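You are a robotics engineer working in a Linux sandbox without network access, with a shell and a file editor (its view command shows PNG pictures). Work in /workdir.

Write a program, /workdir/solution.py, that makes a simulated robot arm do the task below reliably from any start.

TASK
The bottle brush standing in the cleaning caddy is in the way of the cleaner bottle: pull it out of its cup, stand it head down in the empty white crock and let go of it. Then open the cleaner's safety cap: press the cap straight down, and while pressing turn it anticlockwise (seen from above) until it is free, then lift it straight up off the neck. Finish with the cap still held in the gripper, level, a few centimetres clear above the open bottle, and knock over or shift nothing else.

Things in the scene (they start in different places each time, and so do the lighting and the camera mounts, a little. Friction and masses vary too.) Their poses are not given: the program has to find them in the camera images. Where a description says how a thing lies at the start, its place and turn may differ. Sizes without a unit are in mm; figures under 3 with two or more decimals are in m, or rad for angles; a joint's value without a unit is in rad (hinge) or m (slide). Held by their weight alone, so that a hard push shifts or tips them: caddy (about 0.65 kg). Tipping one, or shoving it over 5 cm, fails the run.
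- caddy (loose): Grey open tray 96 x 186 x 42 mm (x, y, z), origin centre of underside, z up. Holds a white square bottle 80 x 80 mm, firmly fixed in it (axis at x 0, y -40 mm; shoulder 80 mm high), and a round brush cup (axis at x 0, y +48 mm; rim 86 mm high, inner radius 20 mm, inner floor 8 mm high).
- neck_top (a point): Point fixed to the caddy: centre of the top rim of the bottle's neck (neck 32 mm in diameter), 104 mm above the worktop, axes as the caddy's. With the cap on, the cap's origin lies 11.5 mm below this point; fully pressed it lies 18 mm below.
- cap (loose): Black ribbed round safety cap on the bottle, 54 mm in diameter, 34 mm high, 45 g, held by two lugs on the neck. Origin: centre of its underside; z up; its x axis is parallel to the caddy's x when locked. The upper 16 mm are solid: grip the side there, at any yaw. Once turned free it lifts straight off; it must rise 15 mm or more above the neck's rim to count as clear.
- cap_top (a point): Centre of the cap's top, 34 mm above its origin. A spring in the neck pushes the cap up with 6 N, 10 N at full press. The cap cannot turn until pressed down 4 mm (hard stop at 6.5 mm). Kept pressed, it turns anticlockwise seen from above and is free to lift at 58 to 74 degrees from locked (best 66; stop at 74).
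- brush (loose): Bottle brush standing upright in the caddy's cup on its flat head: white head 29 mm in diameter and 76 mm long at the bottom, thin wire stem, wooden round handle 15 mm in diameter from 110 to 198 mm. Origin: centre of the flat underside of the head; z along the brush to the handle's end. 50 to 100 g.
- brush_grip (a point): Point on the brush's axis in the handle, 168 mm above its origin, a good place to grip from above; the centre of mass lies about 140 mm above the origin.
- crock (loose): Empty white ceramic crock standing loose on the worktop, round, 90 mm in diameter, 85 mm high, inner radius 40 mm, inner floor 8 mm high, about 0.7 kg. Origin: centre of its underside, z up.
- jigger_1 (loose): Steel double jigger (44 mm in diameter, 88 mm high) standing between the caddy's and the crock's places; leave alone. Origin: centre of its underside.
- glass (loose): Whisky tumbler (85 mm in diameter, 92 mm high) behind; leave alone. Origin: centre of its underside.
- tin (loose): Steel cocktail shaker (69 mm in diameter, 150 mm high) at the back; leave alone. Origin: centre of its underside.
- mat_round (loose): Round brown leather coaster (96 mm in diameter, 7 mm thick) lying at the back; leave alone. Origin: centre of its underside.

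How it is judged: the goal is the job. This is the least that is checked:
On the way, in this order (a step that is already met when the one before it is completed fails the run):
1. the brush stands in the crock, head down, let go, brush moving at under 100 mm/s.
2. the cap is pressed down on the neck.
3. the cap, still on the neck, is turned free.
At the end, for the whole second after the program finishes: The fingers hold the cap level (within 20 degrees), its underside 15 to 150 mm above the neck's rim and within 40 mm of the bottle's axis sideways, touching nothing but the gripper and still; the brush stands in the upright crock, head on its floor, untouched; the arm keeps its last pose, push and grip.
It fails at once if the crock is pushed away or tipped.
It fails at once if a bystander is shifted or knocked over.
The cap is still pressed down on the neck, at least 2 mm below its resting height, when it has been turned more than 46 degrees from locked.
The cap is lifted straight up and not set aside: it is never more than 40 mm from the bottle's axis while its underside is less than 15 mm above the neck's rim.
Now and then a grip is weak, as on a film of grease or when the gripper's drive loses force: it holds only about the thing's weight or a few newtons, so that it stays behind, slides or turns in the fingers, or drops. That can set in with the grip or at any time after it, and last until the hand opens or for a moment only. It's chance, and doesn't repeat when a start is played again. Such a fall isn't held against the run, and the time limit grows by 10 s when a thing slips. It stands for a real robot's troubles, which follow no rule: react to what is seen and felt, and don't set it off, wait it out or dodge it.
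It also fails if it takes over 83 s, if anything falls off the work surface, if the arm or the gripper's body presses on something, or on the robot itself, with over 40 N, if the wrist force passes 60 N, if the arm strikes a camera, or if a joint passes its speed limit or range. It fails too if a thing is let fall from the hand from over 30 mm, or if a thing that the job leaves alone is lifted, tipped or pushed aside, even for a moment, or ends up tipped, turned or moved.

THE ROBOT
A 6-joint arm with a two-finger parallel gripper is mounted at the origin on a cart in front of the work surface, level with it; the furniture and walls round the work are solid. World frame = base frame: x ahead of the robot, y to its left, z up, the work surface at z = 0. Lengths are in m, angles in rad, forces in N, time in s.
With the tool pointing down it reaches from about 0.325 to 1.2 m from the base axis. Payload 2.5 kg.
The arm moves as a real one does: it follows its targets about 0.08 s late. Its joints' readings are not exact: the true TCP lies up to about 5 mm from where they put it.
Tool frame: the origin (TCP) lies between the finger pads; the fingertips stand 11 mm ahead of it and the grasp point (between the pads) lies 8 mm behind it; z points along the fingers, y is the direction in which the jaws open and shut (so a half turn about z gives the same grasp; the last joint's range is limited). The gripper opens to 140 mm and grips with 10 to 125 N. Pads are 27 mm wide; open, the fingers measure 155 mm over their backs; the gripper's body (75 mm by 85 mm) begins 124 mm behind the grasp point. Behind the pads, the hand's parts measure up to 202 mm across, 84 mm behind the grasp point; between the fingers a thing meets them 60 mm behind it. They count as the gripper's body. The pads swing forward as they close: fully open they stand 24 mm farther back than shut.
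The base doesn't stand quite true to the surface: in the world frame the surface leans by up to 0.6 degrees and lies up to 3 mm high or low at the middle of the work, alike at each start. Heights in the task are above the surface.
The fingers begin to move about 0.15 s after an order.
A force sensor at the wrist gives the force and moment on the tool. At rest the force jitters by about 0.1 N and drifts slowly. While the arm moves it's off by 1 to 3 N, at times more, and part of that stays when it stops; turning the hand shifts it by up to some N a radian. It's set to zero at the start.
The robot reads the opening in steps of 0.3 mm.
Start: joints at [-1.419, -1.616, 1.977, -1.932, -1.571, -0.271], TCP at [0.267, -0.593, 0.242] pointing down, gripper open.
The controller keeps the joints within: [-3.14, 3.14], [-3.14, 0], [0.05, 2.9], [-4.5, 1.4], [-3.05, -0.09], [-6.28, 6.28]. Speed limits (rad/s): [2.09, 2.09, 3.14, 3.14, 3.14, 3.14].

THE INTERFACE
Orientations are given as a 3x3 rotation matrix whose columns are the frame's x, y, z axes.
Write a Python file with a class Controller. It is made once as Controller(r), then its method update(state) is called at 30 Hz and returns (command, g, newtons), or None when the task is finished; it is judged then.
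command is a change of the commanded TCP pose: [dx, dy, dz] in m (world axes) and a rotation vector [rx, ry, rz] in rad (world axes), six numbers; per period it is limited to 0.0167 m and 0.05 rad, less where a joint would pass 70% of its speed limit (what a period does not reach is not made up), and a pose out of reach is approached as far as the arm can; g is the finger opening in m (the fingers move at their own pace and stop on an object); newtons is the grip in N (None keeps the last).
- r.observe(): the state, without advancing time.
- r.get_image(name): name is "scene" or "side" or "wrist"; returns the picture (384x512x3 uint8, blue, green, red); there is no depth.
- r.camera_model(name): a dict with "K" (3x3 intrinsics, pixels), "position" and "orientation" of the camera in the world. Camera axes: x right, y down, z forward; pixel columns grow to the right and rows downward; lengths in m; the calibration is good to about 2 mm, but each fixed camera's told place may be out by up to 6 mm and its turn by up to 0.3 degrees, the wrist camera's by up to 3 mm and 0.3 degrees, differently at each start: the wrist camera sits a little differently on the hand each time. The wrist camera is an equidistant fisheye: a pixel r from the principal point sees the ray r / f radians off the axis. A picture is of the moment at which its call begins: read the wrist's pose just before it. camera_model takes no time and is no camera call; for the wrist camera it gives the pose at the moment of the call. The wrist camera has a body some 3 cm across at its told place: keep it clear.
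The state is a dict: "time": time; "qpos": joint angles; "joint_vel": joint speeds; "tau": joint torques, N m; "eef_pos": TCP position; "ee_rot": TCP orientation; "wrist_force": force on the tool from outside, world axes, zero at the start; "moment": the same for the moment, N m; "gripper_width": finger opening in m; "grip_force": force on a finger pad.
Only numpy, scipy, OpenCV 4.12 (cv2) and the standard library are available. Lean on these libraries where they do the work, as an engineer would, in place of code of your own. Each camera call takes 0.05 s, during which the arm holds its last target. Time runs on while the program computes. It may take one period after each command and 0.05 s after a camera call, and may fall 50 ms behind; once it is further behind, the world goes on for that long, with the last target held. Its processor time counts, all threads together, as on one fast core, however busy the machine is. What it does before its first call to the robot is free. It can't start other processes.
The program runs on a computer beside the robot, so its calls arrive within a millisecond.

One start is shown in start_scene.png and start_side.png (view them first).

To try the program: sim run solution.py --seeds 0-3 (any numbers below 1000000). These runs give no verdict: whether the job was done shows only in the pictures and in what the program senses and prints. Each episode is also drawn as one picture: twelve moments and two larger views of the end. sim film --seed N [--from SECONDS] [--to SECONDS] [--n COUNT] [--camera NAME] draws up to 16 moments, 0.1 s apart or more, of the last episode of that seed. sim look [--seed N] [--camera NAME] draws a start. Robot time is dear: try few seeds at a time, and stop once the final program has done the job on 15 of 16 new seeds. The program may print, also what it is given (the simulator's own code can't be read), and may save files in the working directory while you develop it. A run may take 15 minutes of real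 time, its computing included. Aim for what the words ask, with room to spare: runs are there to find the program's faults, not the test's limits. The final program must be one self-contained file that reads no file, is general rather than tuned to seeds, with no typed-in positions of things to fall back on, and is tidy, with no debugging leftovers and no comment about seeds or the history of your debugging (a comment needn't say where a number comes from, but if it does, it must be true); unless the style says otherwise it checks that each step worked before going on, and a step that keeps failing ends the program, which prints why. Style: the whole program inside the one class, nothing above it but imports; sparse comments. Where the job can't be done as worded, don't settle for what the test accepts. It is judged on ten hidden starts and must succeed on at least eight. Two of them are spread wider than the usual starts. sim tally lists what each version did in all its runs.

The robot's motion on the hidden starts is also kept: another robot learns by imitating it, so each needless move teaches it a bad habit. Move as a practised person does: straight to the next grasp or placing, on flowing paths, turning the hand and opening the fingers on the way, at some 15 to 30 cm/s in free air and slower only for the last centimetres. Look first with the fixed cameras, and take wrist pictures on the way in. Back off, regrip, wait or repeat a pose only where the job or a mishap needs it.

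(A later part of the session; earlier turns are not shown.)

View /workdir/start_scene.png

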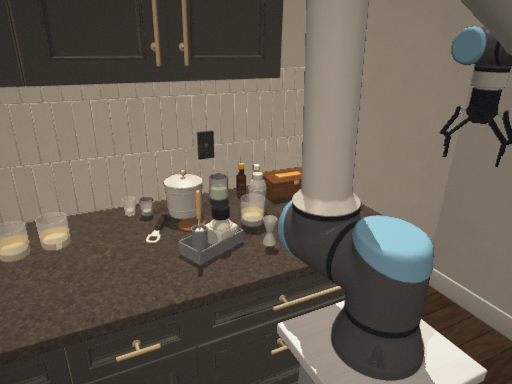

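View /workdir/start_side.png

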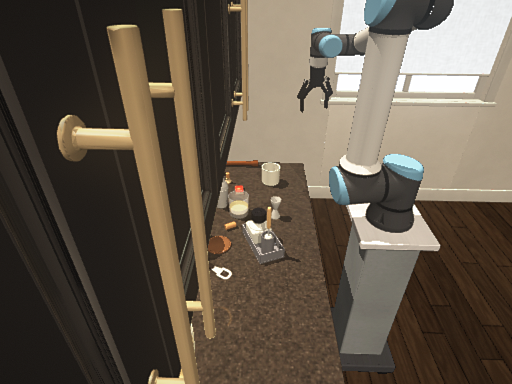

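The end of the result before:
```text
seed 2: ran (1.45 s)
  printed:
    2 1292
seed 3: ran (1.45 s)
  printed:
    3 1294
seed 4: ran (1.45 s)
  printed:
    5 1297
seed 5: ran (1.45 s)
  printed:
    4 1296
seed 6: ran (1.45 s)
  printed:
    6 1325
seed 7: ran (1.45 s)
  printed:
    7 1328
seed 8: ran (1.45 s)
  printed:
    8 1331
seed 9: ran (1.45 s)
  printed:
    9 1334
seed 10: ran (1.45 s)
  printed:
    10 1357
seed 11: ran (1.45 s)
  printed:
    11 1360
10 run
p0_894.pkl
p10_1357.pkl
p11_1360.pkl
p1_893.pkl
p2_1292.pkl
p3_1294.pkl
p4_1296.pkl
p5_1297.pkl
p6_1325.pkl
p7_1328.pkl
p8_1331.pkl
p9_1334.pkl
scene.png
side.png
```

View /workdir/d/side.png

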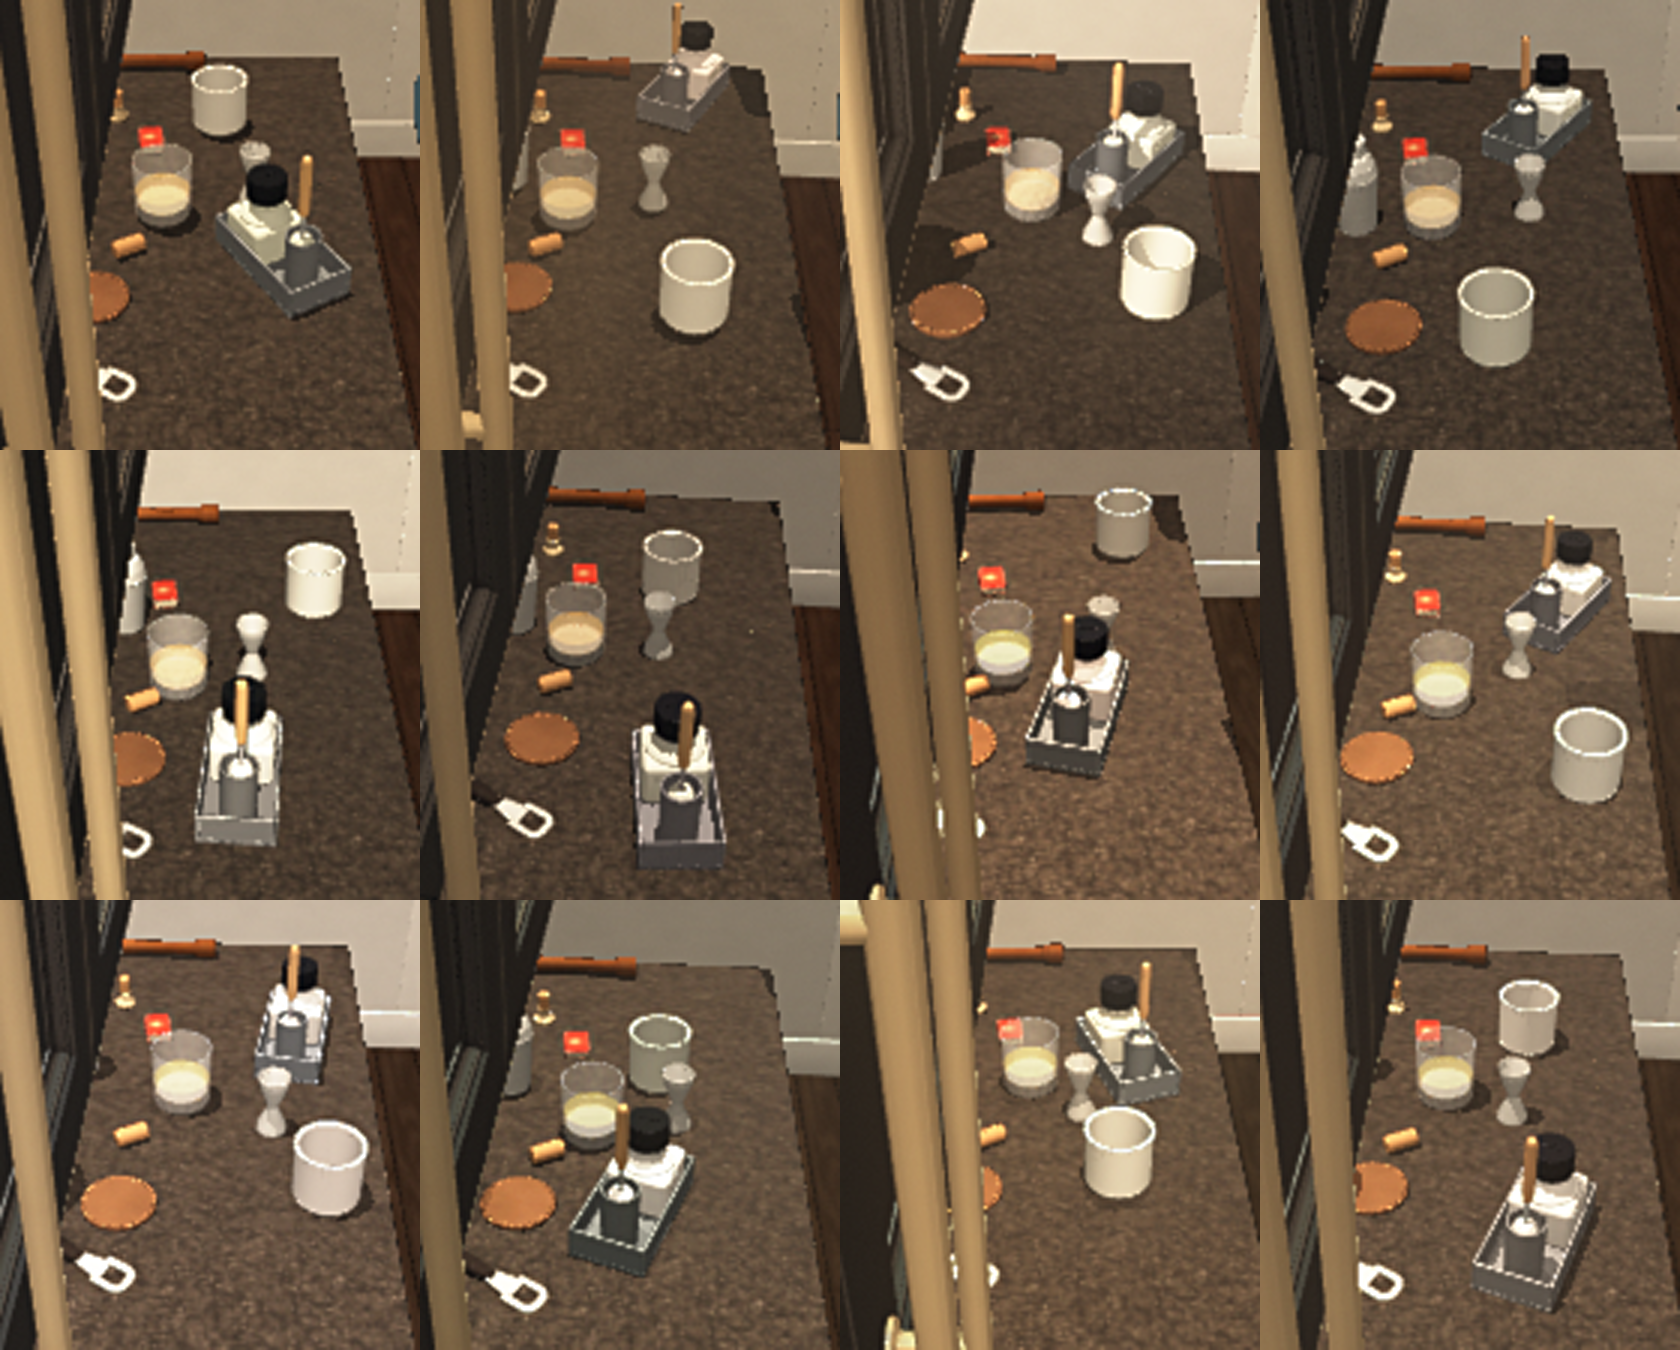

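```bash
cd /workdir; cat > u.py <<'E'
import cv2,numpy as np,glob,pickle
np.set_printoptions(precision=4,suppress=True,linewidth=150)
def load(): return [pickle.load(open(f,'rb')) for f in sorted(glob.glob('d/p*.pkl'),key=lambda f:int(f[3:].split('_')[0]))]
def ray(m,u,v): return m['orientation']@np.linalg.solve(m['K'],[u,v,1.])
def atz(m,u,v,z):
    d=ray(m,u,v); return m['position']+d*(z-m['position'][2])/d[2]
def proj(m,P):
    c=(np.asarray(P)-m['position'])@m['orientation']; c=c@m['K'].T; return c[...,:2]/c[...,2:]
E
python3 -c "
from u import *
D=load(); d=D[1]
for n in ('scene','side'):
    im=cv2.resize(d[n],None,fx=3,fy=3,interpolation=cv2.INTER_CUBIC); m=d[n+'_m']
    for x in np.arange(.3,1.01,.1):
        for y in np.arange(-.6,.61,.1):
            p=proj(m,[x,y,0])*3+1; cv2.circle(im,tuple(p.astype(int)),2,(0,255,0),-1)
            if abs(y)<.01 or abs(x-.5)<.01: cv2.putText(im,'%.1f,%.1f'%(x,y),tuple(p.astype(int)),0,.4,(0,255,255))
    cv2.imwrite('d/g_%s.png'%n,im)
"
```

View /workdir/d/g_side.png

View /workdir/d/g_scene.png

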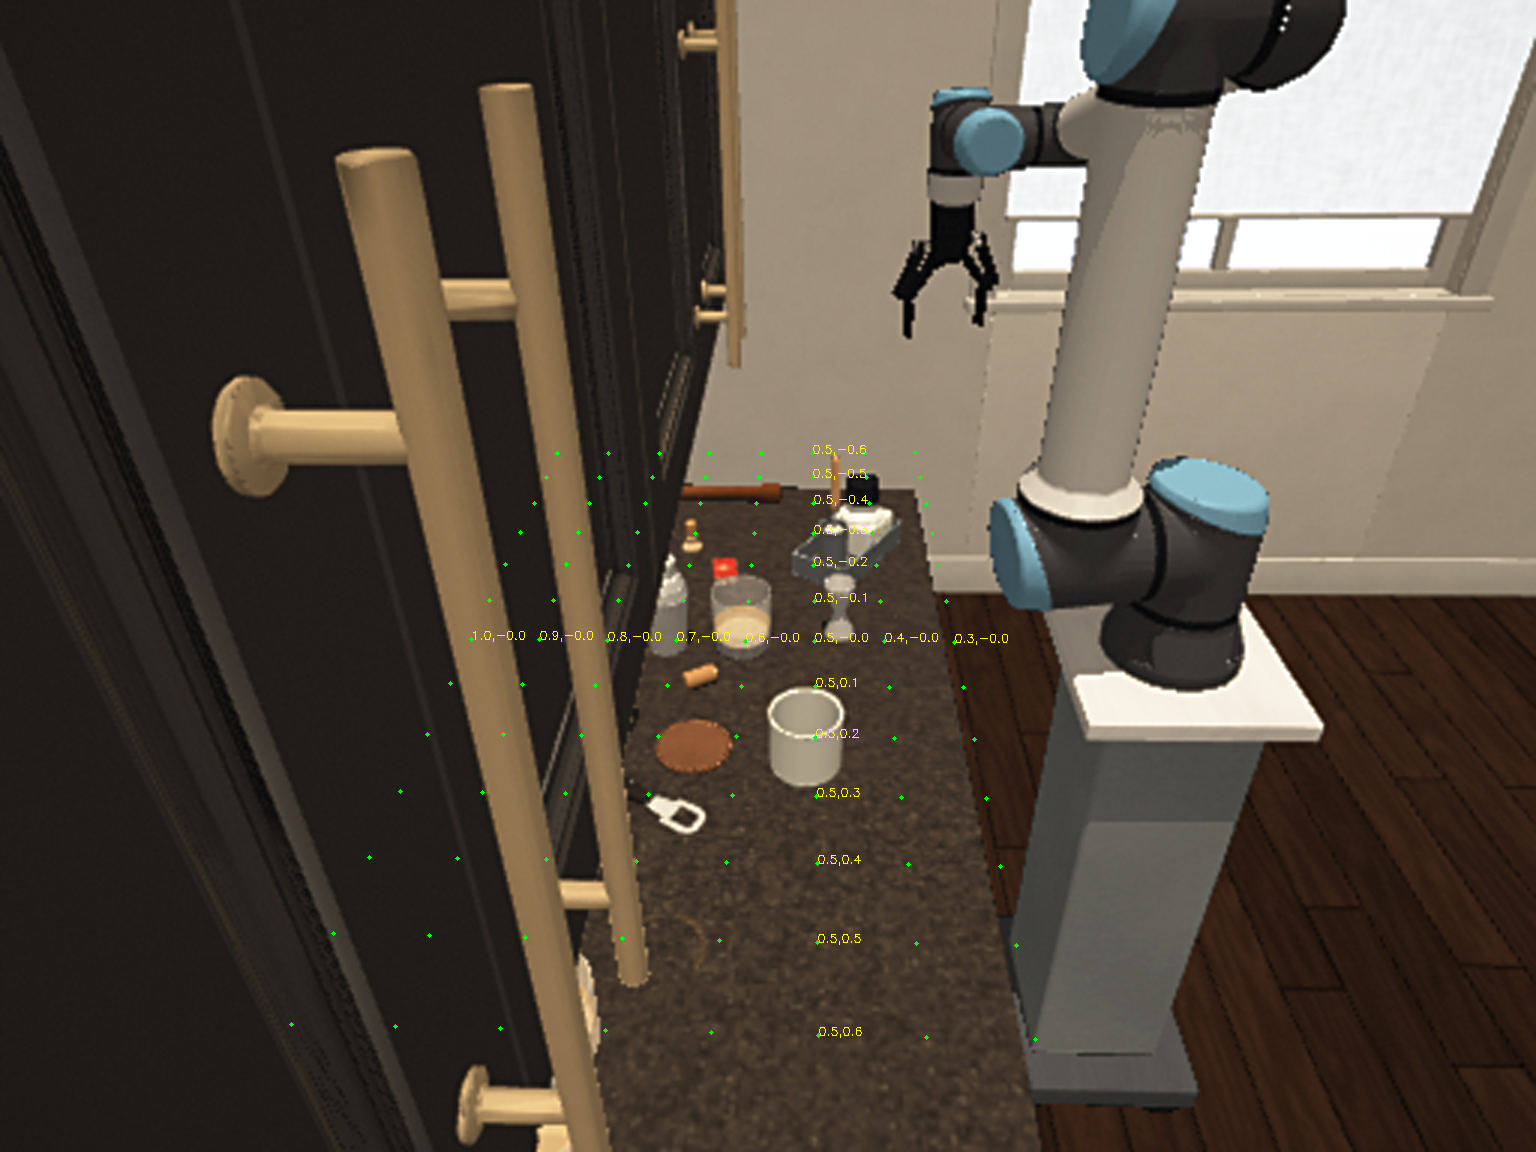

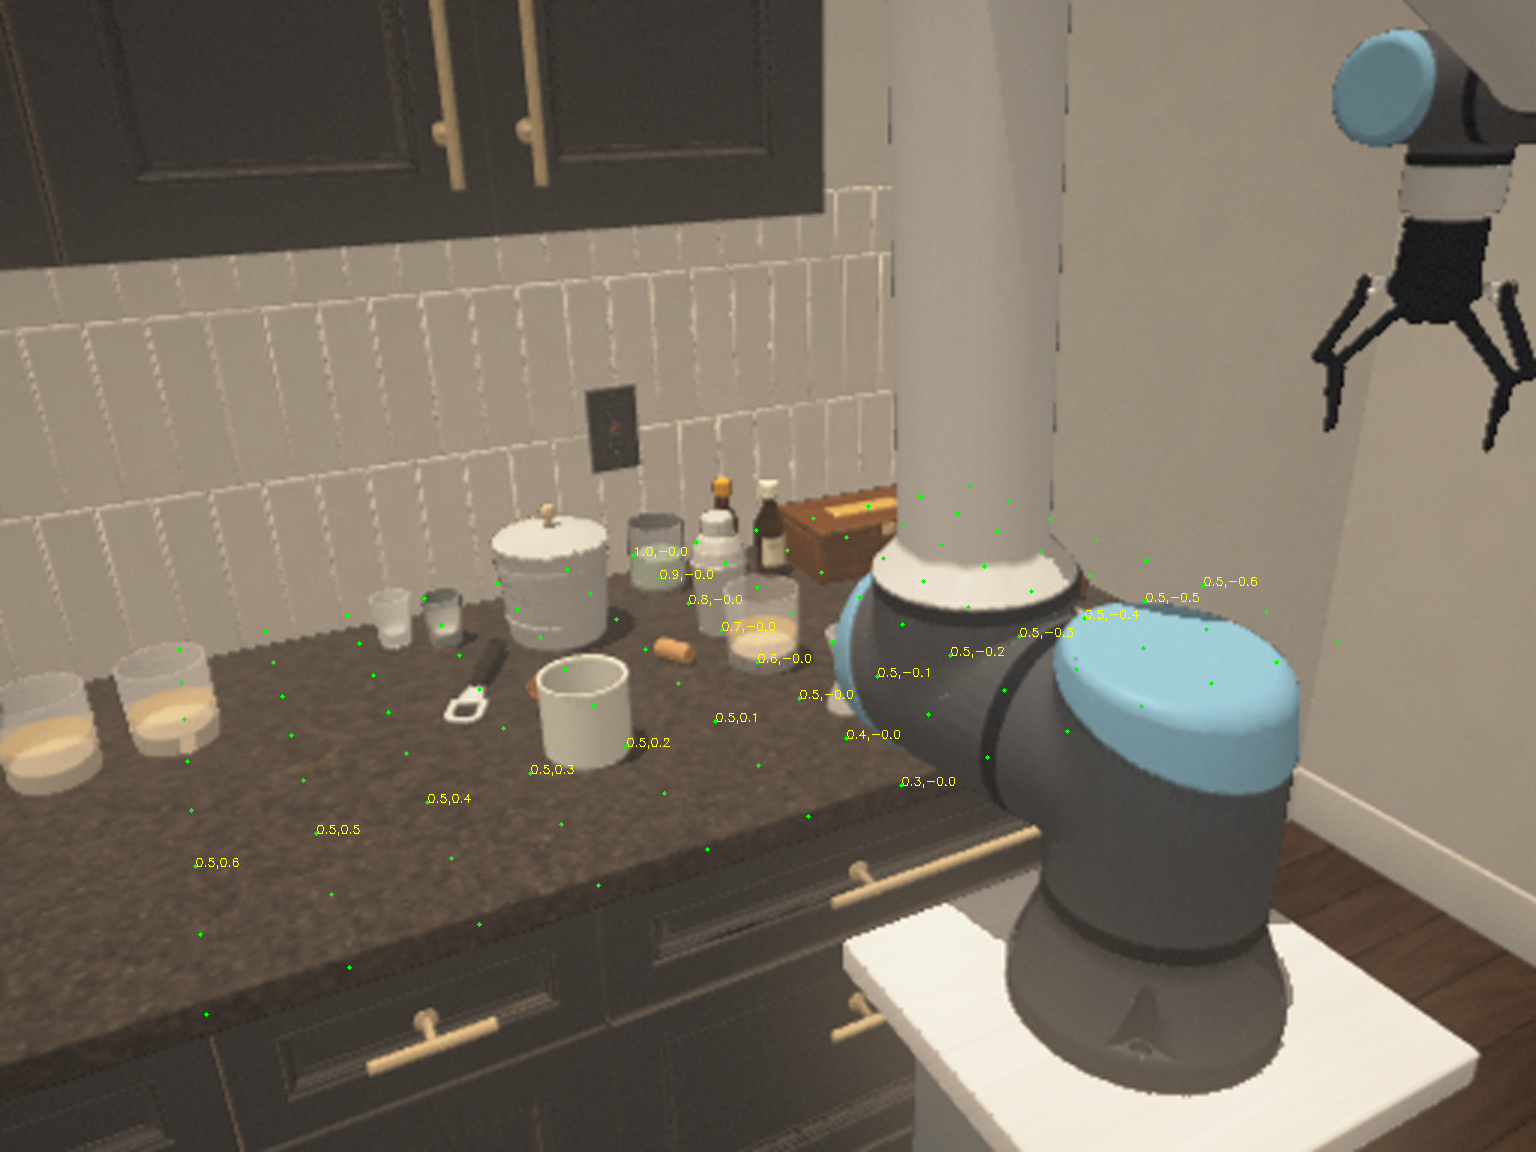

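```bash
cd /workdir; python3 -c "
from u import *
D=load(); d=D[1]
def tri(a,b):
    A=0;B=0
    for n,p in (('scene',a),('side',b)):
        m=d[n+'_m']; r=ray(m,(p[0]-1)/3,(p[1]-1)/3); r/=np.linalg.norm(r); M=np.eye(3)-np.outer(r,r); A=A+M;B=B+M@m['position']
    P=np.linalg.solve(A,B); print(P,proj(d['scene_m'],P)*3+1,proj(d['side_m'],P)*3+1)
tri((458,190),(735,367));tri((541,186),(735,367));tri((442,132),(697,317));tri((526,129),(704,292))
for x in (.6,.62,.64):
  for p in ((824,212),(0,268)):
    m=d['scene_m'];r=ray(m,p[0]/3,p[1]/3);print(m['position']+r*(x-m['position'][0])/r[0])
for d in D:
  st=d['st'];m=d['wrist_m'];print(st['ee_rot'].T@(m['position']-st['eef_pos']),d['side_m']['position'],m['K'][0],m['K'][1,2])
print(st['ee_rot'].T@m['orientation'])
"
```

```text
[0.5779 0.2805 0.5328] [456.6794 195.2625] [735.1088 361.8708]
[0.5818 0.211  0.5193] [535.4884 205.857 ] [735.8738 348.2793]
[0.6095 0.2805 0.5792] [440.9074 137.3247] [697.2    311.6963]
[0.6098 0.2058 0.5782] [524.79   134.8328] [704.295  286.4172]
[ 0.6    -0.0976  0.4912]
[0.6    0.6286 0.4997]
[ 0.62   -0.1091  0.4892]
[0.62   0.6308 0.4979]
[ 0.64   -0.1206  0.4873]
[0.64   0.633  0.4962]
[ 0.0809  0.0147 -0.2125] [0.532  1.1297 0.8874] [297.3186   0.     255.9506] 185.42623621033476
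[ 0.081   0.0147 -0.2125] [0.5146 1.1248 0.864 ] [297.3186   0.     255.9506] 185.42623621033476
[ 0.081   0.0148 -0.2125] [0.5371 1.1247 0.8825] [297.3186   0.     255.9506] 185.42623621033476
[ 0.0809  0.0148 -0.2125] [0.5141 1.1222 0.879 ] [297.3186   0.     255.9506] 185.42623621033476
[ 0.0809  0.0148 -0.2125] [0.543  1.1196 0.8733] [297.3186   0.     255.9506] 185.42623621033476
[ 0.0809  0.0148 -0.2125] [0.521  1.131  0.8879] [297.3186   0.     255.9506] 185.42623621033476
[ 0.081   0.0147 -0.2125] [0.5172 1.1197 0.8882] [297.3186   0.     255.9506] 185.42623621033476
[ 0.0809  0.0147 -0.2125] [0.5164 1.1059 0.8582] [297.3186   0.     255.9506] 185.42623621033476
[ 0.0809  0.0147 -0.2125] [0.5429 1.1329 0.8813] [297.3186   0.     255.9506] 185.42623621033476
[ 0.081   0.0148 -0.2125] [0.5333 1.1051 0.871 ] [297.3186   0.     255.9506] 185.42623621033476
[ 0.0809  0.0147 -0.2125] [0.5292 1.1451 0.8641] [297.3186   0.     255.9506] 185.42623621033476
[ 0.0809  0.0148 -0.2125] [0.5198 1.1221 0.8691] [297.3186   0.     255.9506] 185.42623621033476
[[-0.0002 -0.9705 -0.2413]
 [ 1.     -0.0002  0.0001]
 [-0.0001 -0.2413  0.9705]]
```

```bash
cd /workdir; cat > c1.py <<'E'
from u import *
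import time
def maps(im):
    f=im.astype(np.float32)+4
    b,g,r=cv2.split(f)
    return np.log(f.mean(2)), np.log(r/b)
D=load()
out=[]
for d in D:
    l,w=maps(d['side'])
    a=np.hstack([np.clip((l-2.5)*85,0,255)[135:290,190:330],np.clip(w*200+40,0,255)[135:290,190:330]]).astype(np.uint8)
    out.append(cv2.resize(a,None,fx=2,fy=2,interpolation=cv2.INTER_NEAREST))
cv2.imwrite('d/m.png',np.vstack([np.hstack(out[i*3:i*3+3]) for i in range(4)]))
cv2.imwrite('d/w.png',np.vstack([np.hstack([d['wrist'] for d in D[i*3:i*3+3]]) for i in range(3)]))
E
python3 c1.py
```

View /workdir/d/m.png

View /workdir/d/w.png

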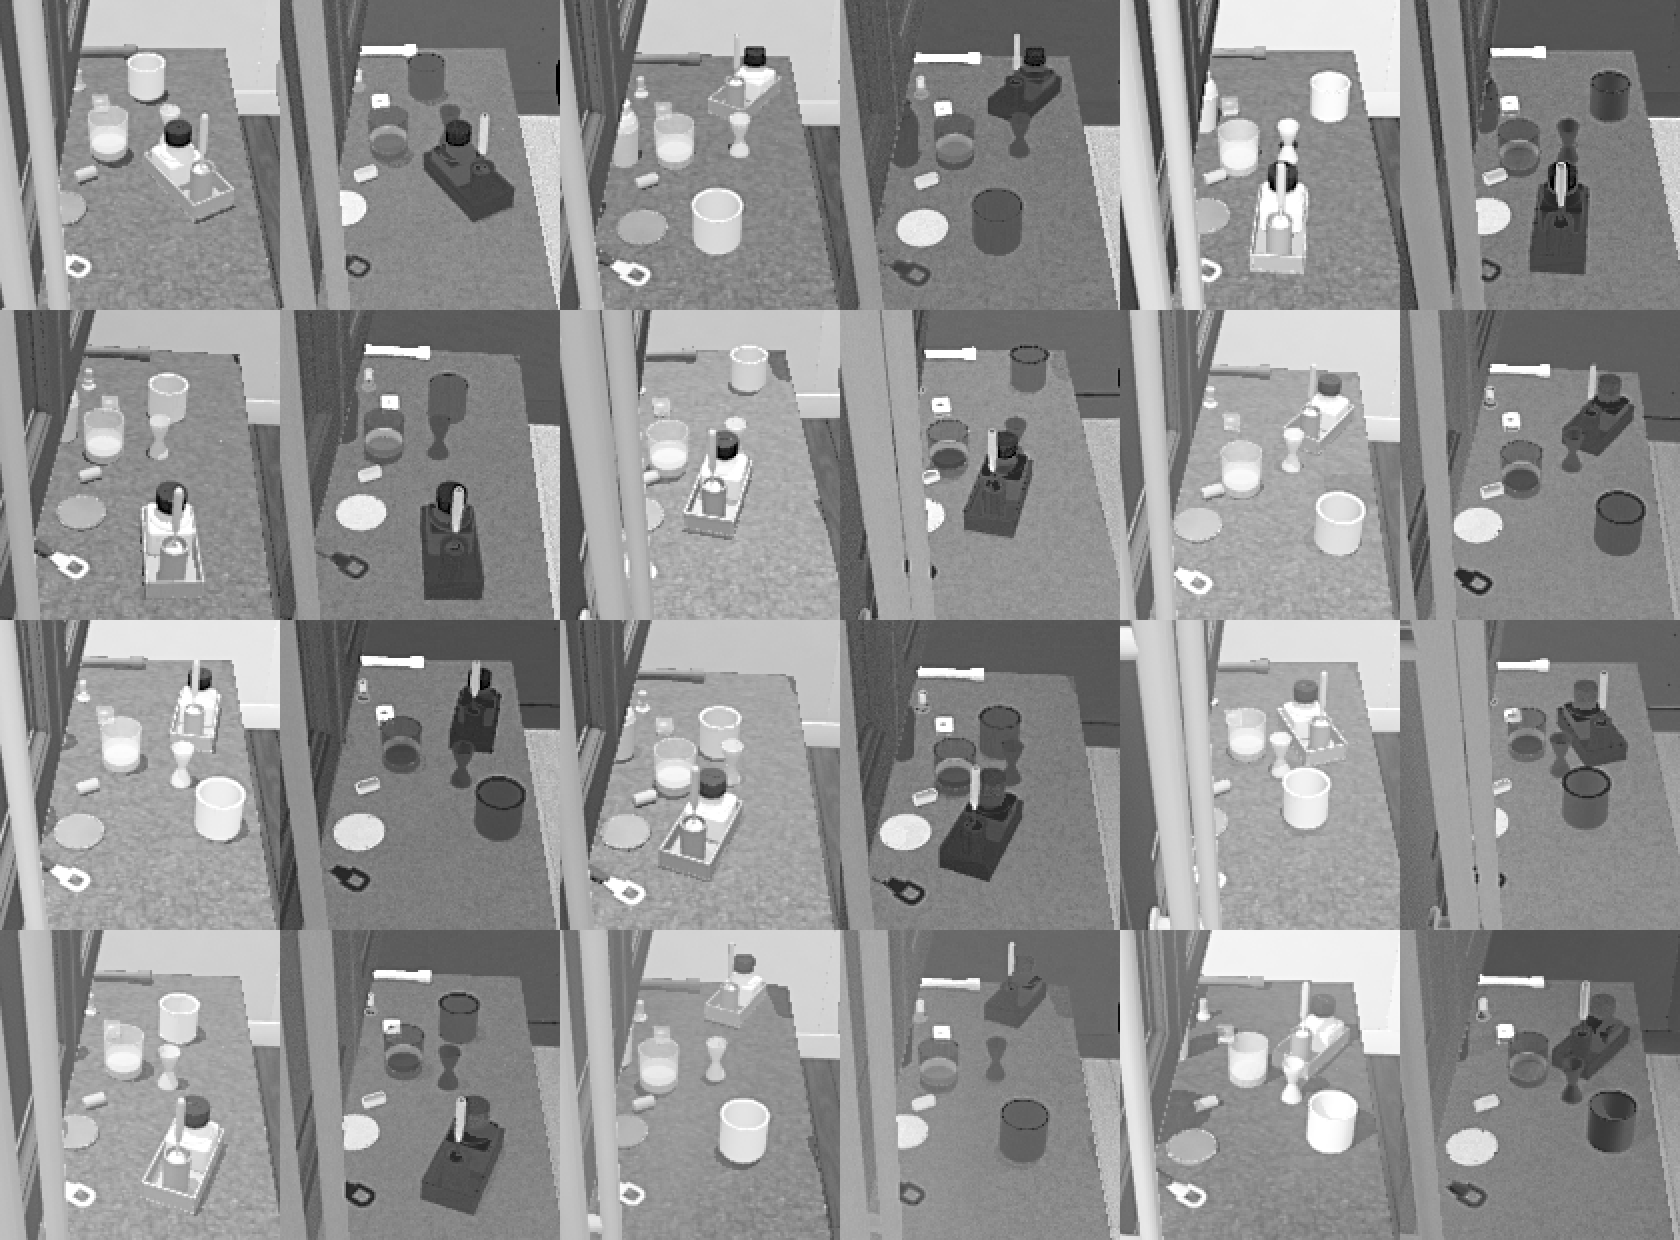

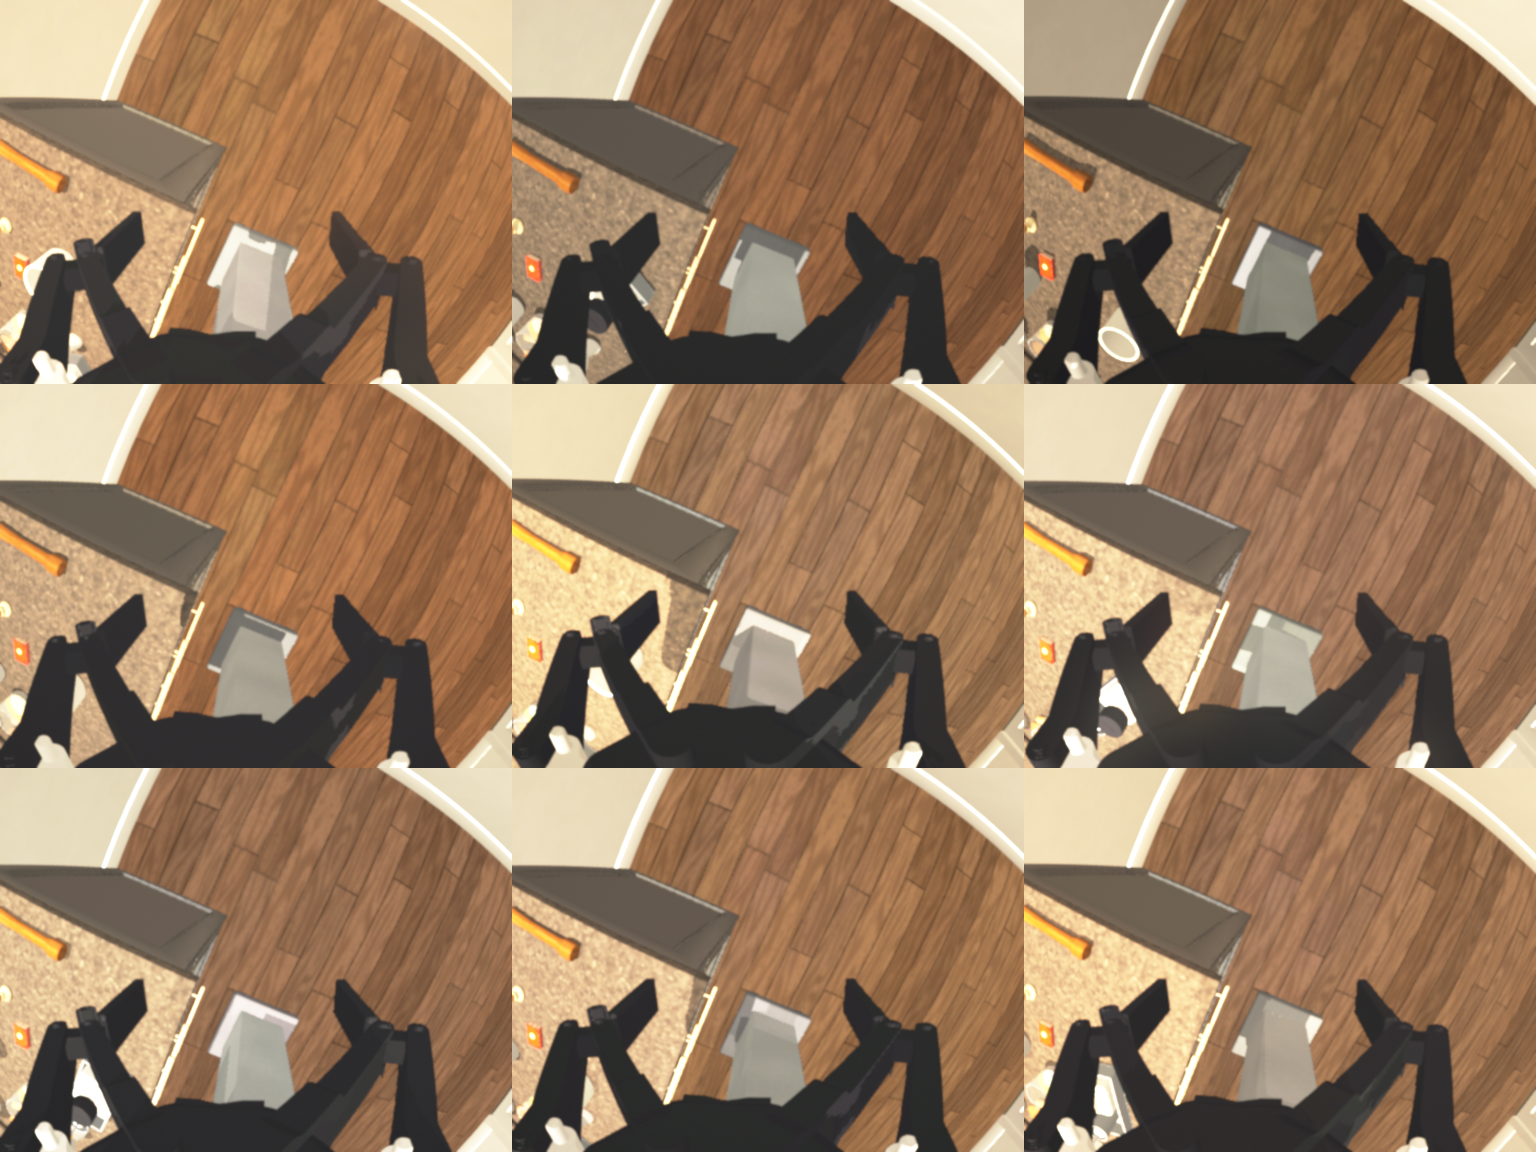

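```bash
cd /workdir; cat > c2.py <<'E'
from u import *
import time
def maps(im):
    f=im.astype(np.float32)+4
    b,g,r=cv2.split(f)
    return np.log((b+g+r)/3), np.log(r/b)
def samp(a,uv):
    s=uv.shape[:-1]; uv=uv.astype(np.float32).reshape(s[0],-1,2)
    return cv2.remap(a,uv,None,cv2.INTER_LINEAR,borderMode=cv2.BORDER_REPLICATE).reshape(s)
def coarse(im,m):
    L,W=maps(im)
    xs,ys=np.arange(.34,.62,.004),np.arange(-.42,.42,.008)
    G=np.stack(np.meshgrid(xs,ys,[0.]),-1).reshape(-1,3).astype(np.float32)
    to=m['position']*[1,1,0]-G.mean(0); to/=np.linalg.norm(to); sd=np.cross(to,[0,0,1]); B=np.array([sd,to,[0,0,1]])
    P=m['K']@m['orientation'].T
    g=((G-m['position'])@P.T).astype(np.float32)
    def at(a,pts):
        c=g[:,None]+(np.array(pts)@B@P.T).astype(np.float32)
        return samp(a,c[...,:2]/c[...,2:])
    def hull(r,z0,z1,n=7):
        a=np.linspace(.3,np.pi-.3,n)
        return [(r*np.cos(t),-r*np.sin(t),z1) for t in a]+[(r*np.cos(t),r*np.sin(t),z0) for t in a]+[(s*r,0,z0+(z1-z0)*f) for s in(-1,1) for f in (.1,.37,.63,.9)]
    zs=np.linspace(.118,.19,6)
    w=at(W,[(0,0,z) for z in zs])
    brush=np.clip(w-np.maximum(at(W,[(-.015,0,z) for z in zs]),at(W,[(.015,0,z) for z in zs])),-.1,.3).mean(1)/.3
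    brush+=np.clip(w.mean(1,keepdims=True)-at(W,[(0,0,.208),(0,0,.098)]),-.1,.3).mean(1)/.6
    dark=at(L,hull(.02,.098,.123,4))
    white=at(L,[(x,y,z) for x in(-.025,0,.025) for y,z in ((.03,.078),(.04,.06))])
    cap=np.clip(np.sort(white,1)[:,2:].mean(1)-np.sort(dark,1)[:,4:13].mean(1),0,1.5)/1.5
    cap+=np.clip(at(W,hull(.034,.088,.13,4))[:,[0,1,2,3,8,9,10,11,12,13,14,15]].mean(1)-np.median(at(W,hull(.02,.098,.123,4)),1),0,.2)/.6
    i_,o_=hull(.039,.004,.082),hull(.053,-.004,.09)
    li,lo=at(L,i_),at(L,o_)
    body=at(L,[(x,y,z) for x in(-.025,0,.025) for y,z in ((.035,.02),(.035,.055),(0,.085))]); bw=at(W,[(x,y,z) for x in(-.025,0,.025) for y,z in ((.035,.02),(.035,.055),(0,.085))])
    crock=np.clip(li-lo,0,.6).mean(1)/.6-body.std(1)-3*bw.std(1)
    def top(s,n):
        S=s.reshape(len(ys),len(xs)).astype(np.float32); k=np.flatnonzero(S==cv2.dilate(S,np.ones((7,9))))
        return k[np.argsort(-s[k])[:n]]
    best=[]
    for b in top(brush,3):
        dd=np.linalg.norm(G-G[b],axis=1); s=cap-((dd-.088)/.04)**2; c=s.argmax(); best.append((brush[b]+s[c],b,c))
    best.sort(reverse=True); _,b,c=best[0]
    ks=top(crock-2*(np.linalg.norm(G-G[c],axis=1)<.12),3)
    return G[b],G[c],G[ks[0]],np.array([x[0] for x in best]),crock[ks],brush[b],cap[c]
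if __name__=='__main__':
  out=[]
  for d in load():
    t=time.process_time(); b,c,k,*r=coarse(d['side'],d['side_m']); t=time.process_time()-t
    print(b[:2],c[:2],k[:2],'%.3f'%np.linalg.norm(b-c),*r,'%.3f'%t)
    im=cv2.resize(d['side'],None,fx=3,fy=3,interpolation=cv2.INTER_CUBIC)
    for p,r_,zs in((b,.0075,(.11,.198)),(c,.027,(.0925,.1265)),(k,.045,(0,.085))):
        for z in zs:
            a=np.linspace(0,6.283,30); q=proj(d['side_m'],p+np.c_[r_*np.cos(a),r_*np.sin(a),a*0+z])*3+1
            cv2.polylines(im,[q.round().astype(np.int32)],True,(0,255,0))
    out.append(im[405:870,570:990])
  cv2.imwrite('d/m.png',np.vstack([np.hstack(out[i*4:i*4+4]) for i in range(3)]))
E
python3 c2.py
```

View /workdir/d/m.png

```text
[0.428 0.14 ] [0.464 0.06 ] [ 0.532 -0.26 ] 0.088 [2.8333 2.8333 2.8329] [0.9554 0.4334 0.2621] 1.4999999 1.3333333 0.173
[ 0.468 -0.188] [ 0.428 -0.268] [0.512 0.244] 0.089 [2.832  2.832  2.8265] [0.9605 0.3458 0.1872] 1.4999999 1.3333333 0.121
[0.536 0.284] [0.536 0.196] [ 0.416 -0.156] 0.088 [2.8333 2.8333 2.8333] [0.8591 0.4801 0.2984] 1.4999999 1.3333333 0.121
[0.488 0.324] [0.488 0.236] [ 0.508 -0.188] 0.088 [2.8333 2.8333 2.8333] [0.831  0.2058 0.182 ] 1.4999999 1.3333333 0.118
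[0.532 0.18 ] [0.496 0.1  ] [ 0.428 -0.308] 0.088 [2.8333 2.8312 1.5034] [0.7211 0.2417 0.2301] 1.4999999 1.3333333 0.095
[ 0.464 -0.132] [ 0.412 -0.204] [0.408 0.196] 0.089 [2.8329 2.832  2.8293] [0.879  0.2441 0.2335] 1.4999999 1.3333333 0.094
[ 0.436 -0.108] [ 0.428 -0.196] [0.4  0.18] 0.088 [2.8333 2.8329 1.2387] [0.9656 0.4693 0.2376] 1.4999999 1.3333333 0.094
[0.56 0.22] [0.524 0.14 ] [ 0.512 -0.124] 0.088 [2.8333 2.8312 2.8312] [0.5793 0.2165 0.161 ] 1.4999999 1.3333333 0.100
[ 0.436 -0.084] [ 0.472 -0.164] [0.48  0.132] 0.088 [2.8333 2.8312 2.0306] [0.825  0.1852 0.1841] 1.4999999 1.3333333 0.092
[0.496 0.308] [0.464 0.228] [ 0.496 -0.18 ] 0.086 [2.8312 2.8268 1.3635] [0.8792 0.2694 0.2577] 1.4999999 1.3333333 0.095
[ 0.488 -0.308] [ 0.448 -0.38 ] [0.46  0.196] 0.082 [2.8135 2.7982 2.7007] [0.9573 0.2006 0.1955] 1.4999999 1.3333333 0.093
[ 0.472 -0.108] [ 0.432 -0.18 ] [0.424 0.156] 0.082 [2.6756 1.4642 1.1336] [0.6746 0.5528 0.1696] 1.4473065 1.2481833 0.092
```

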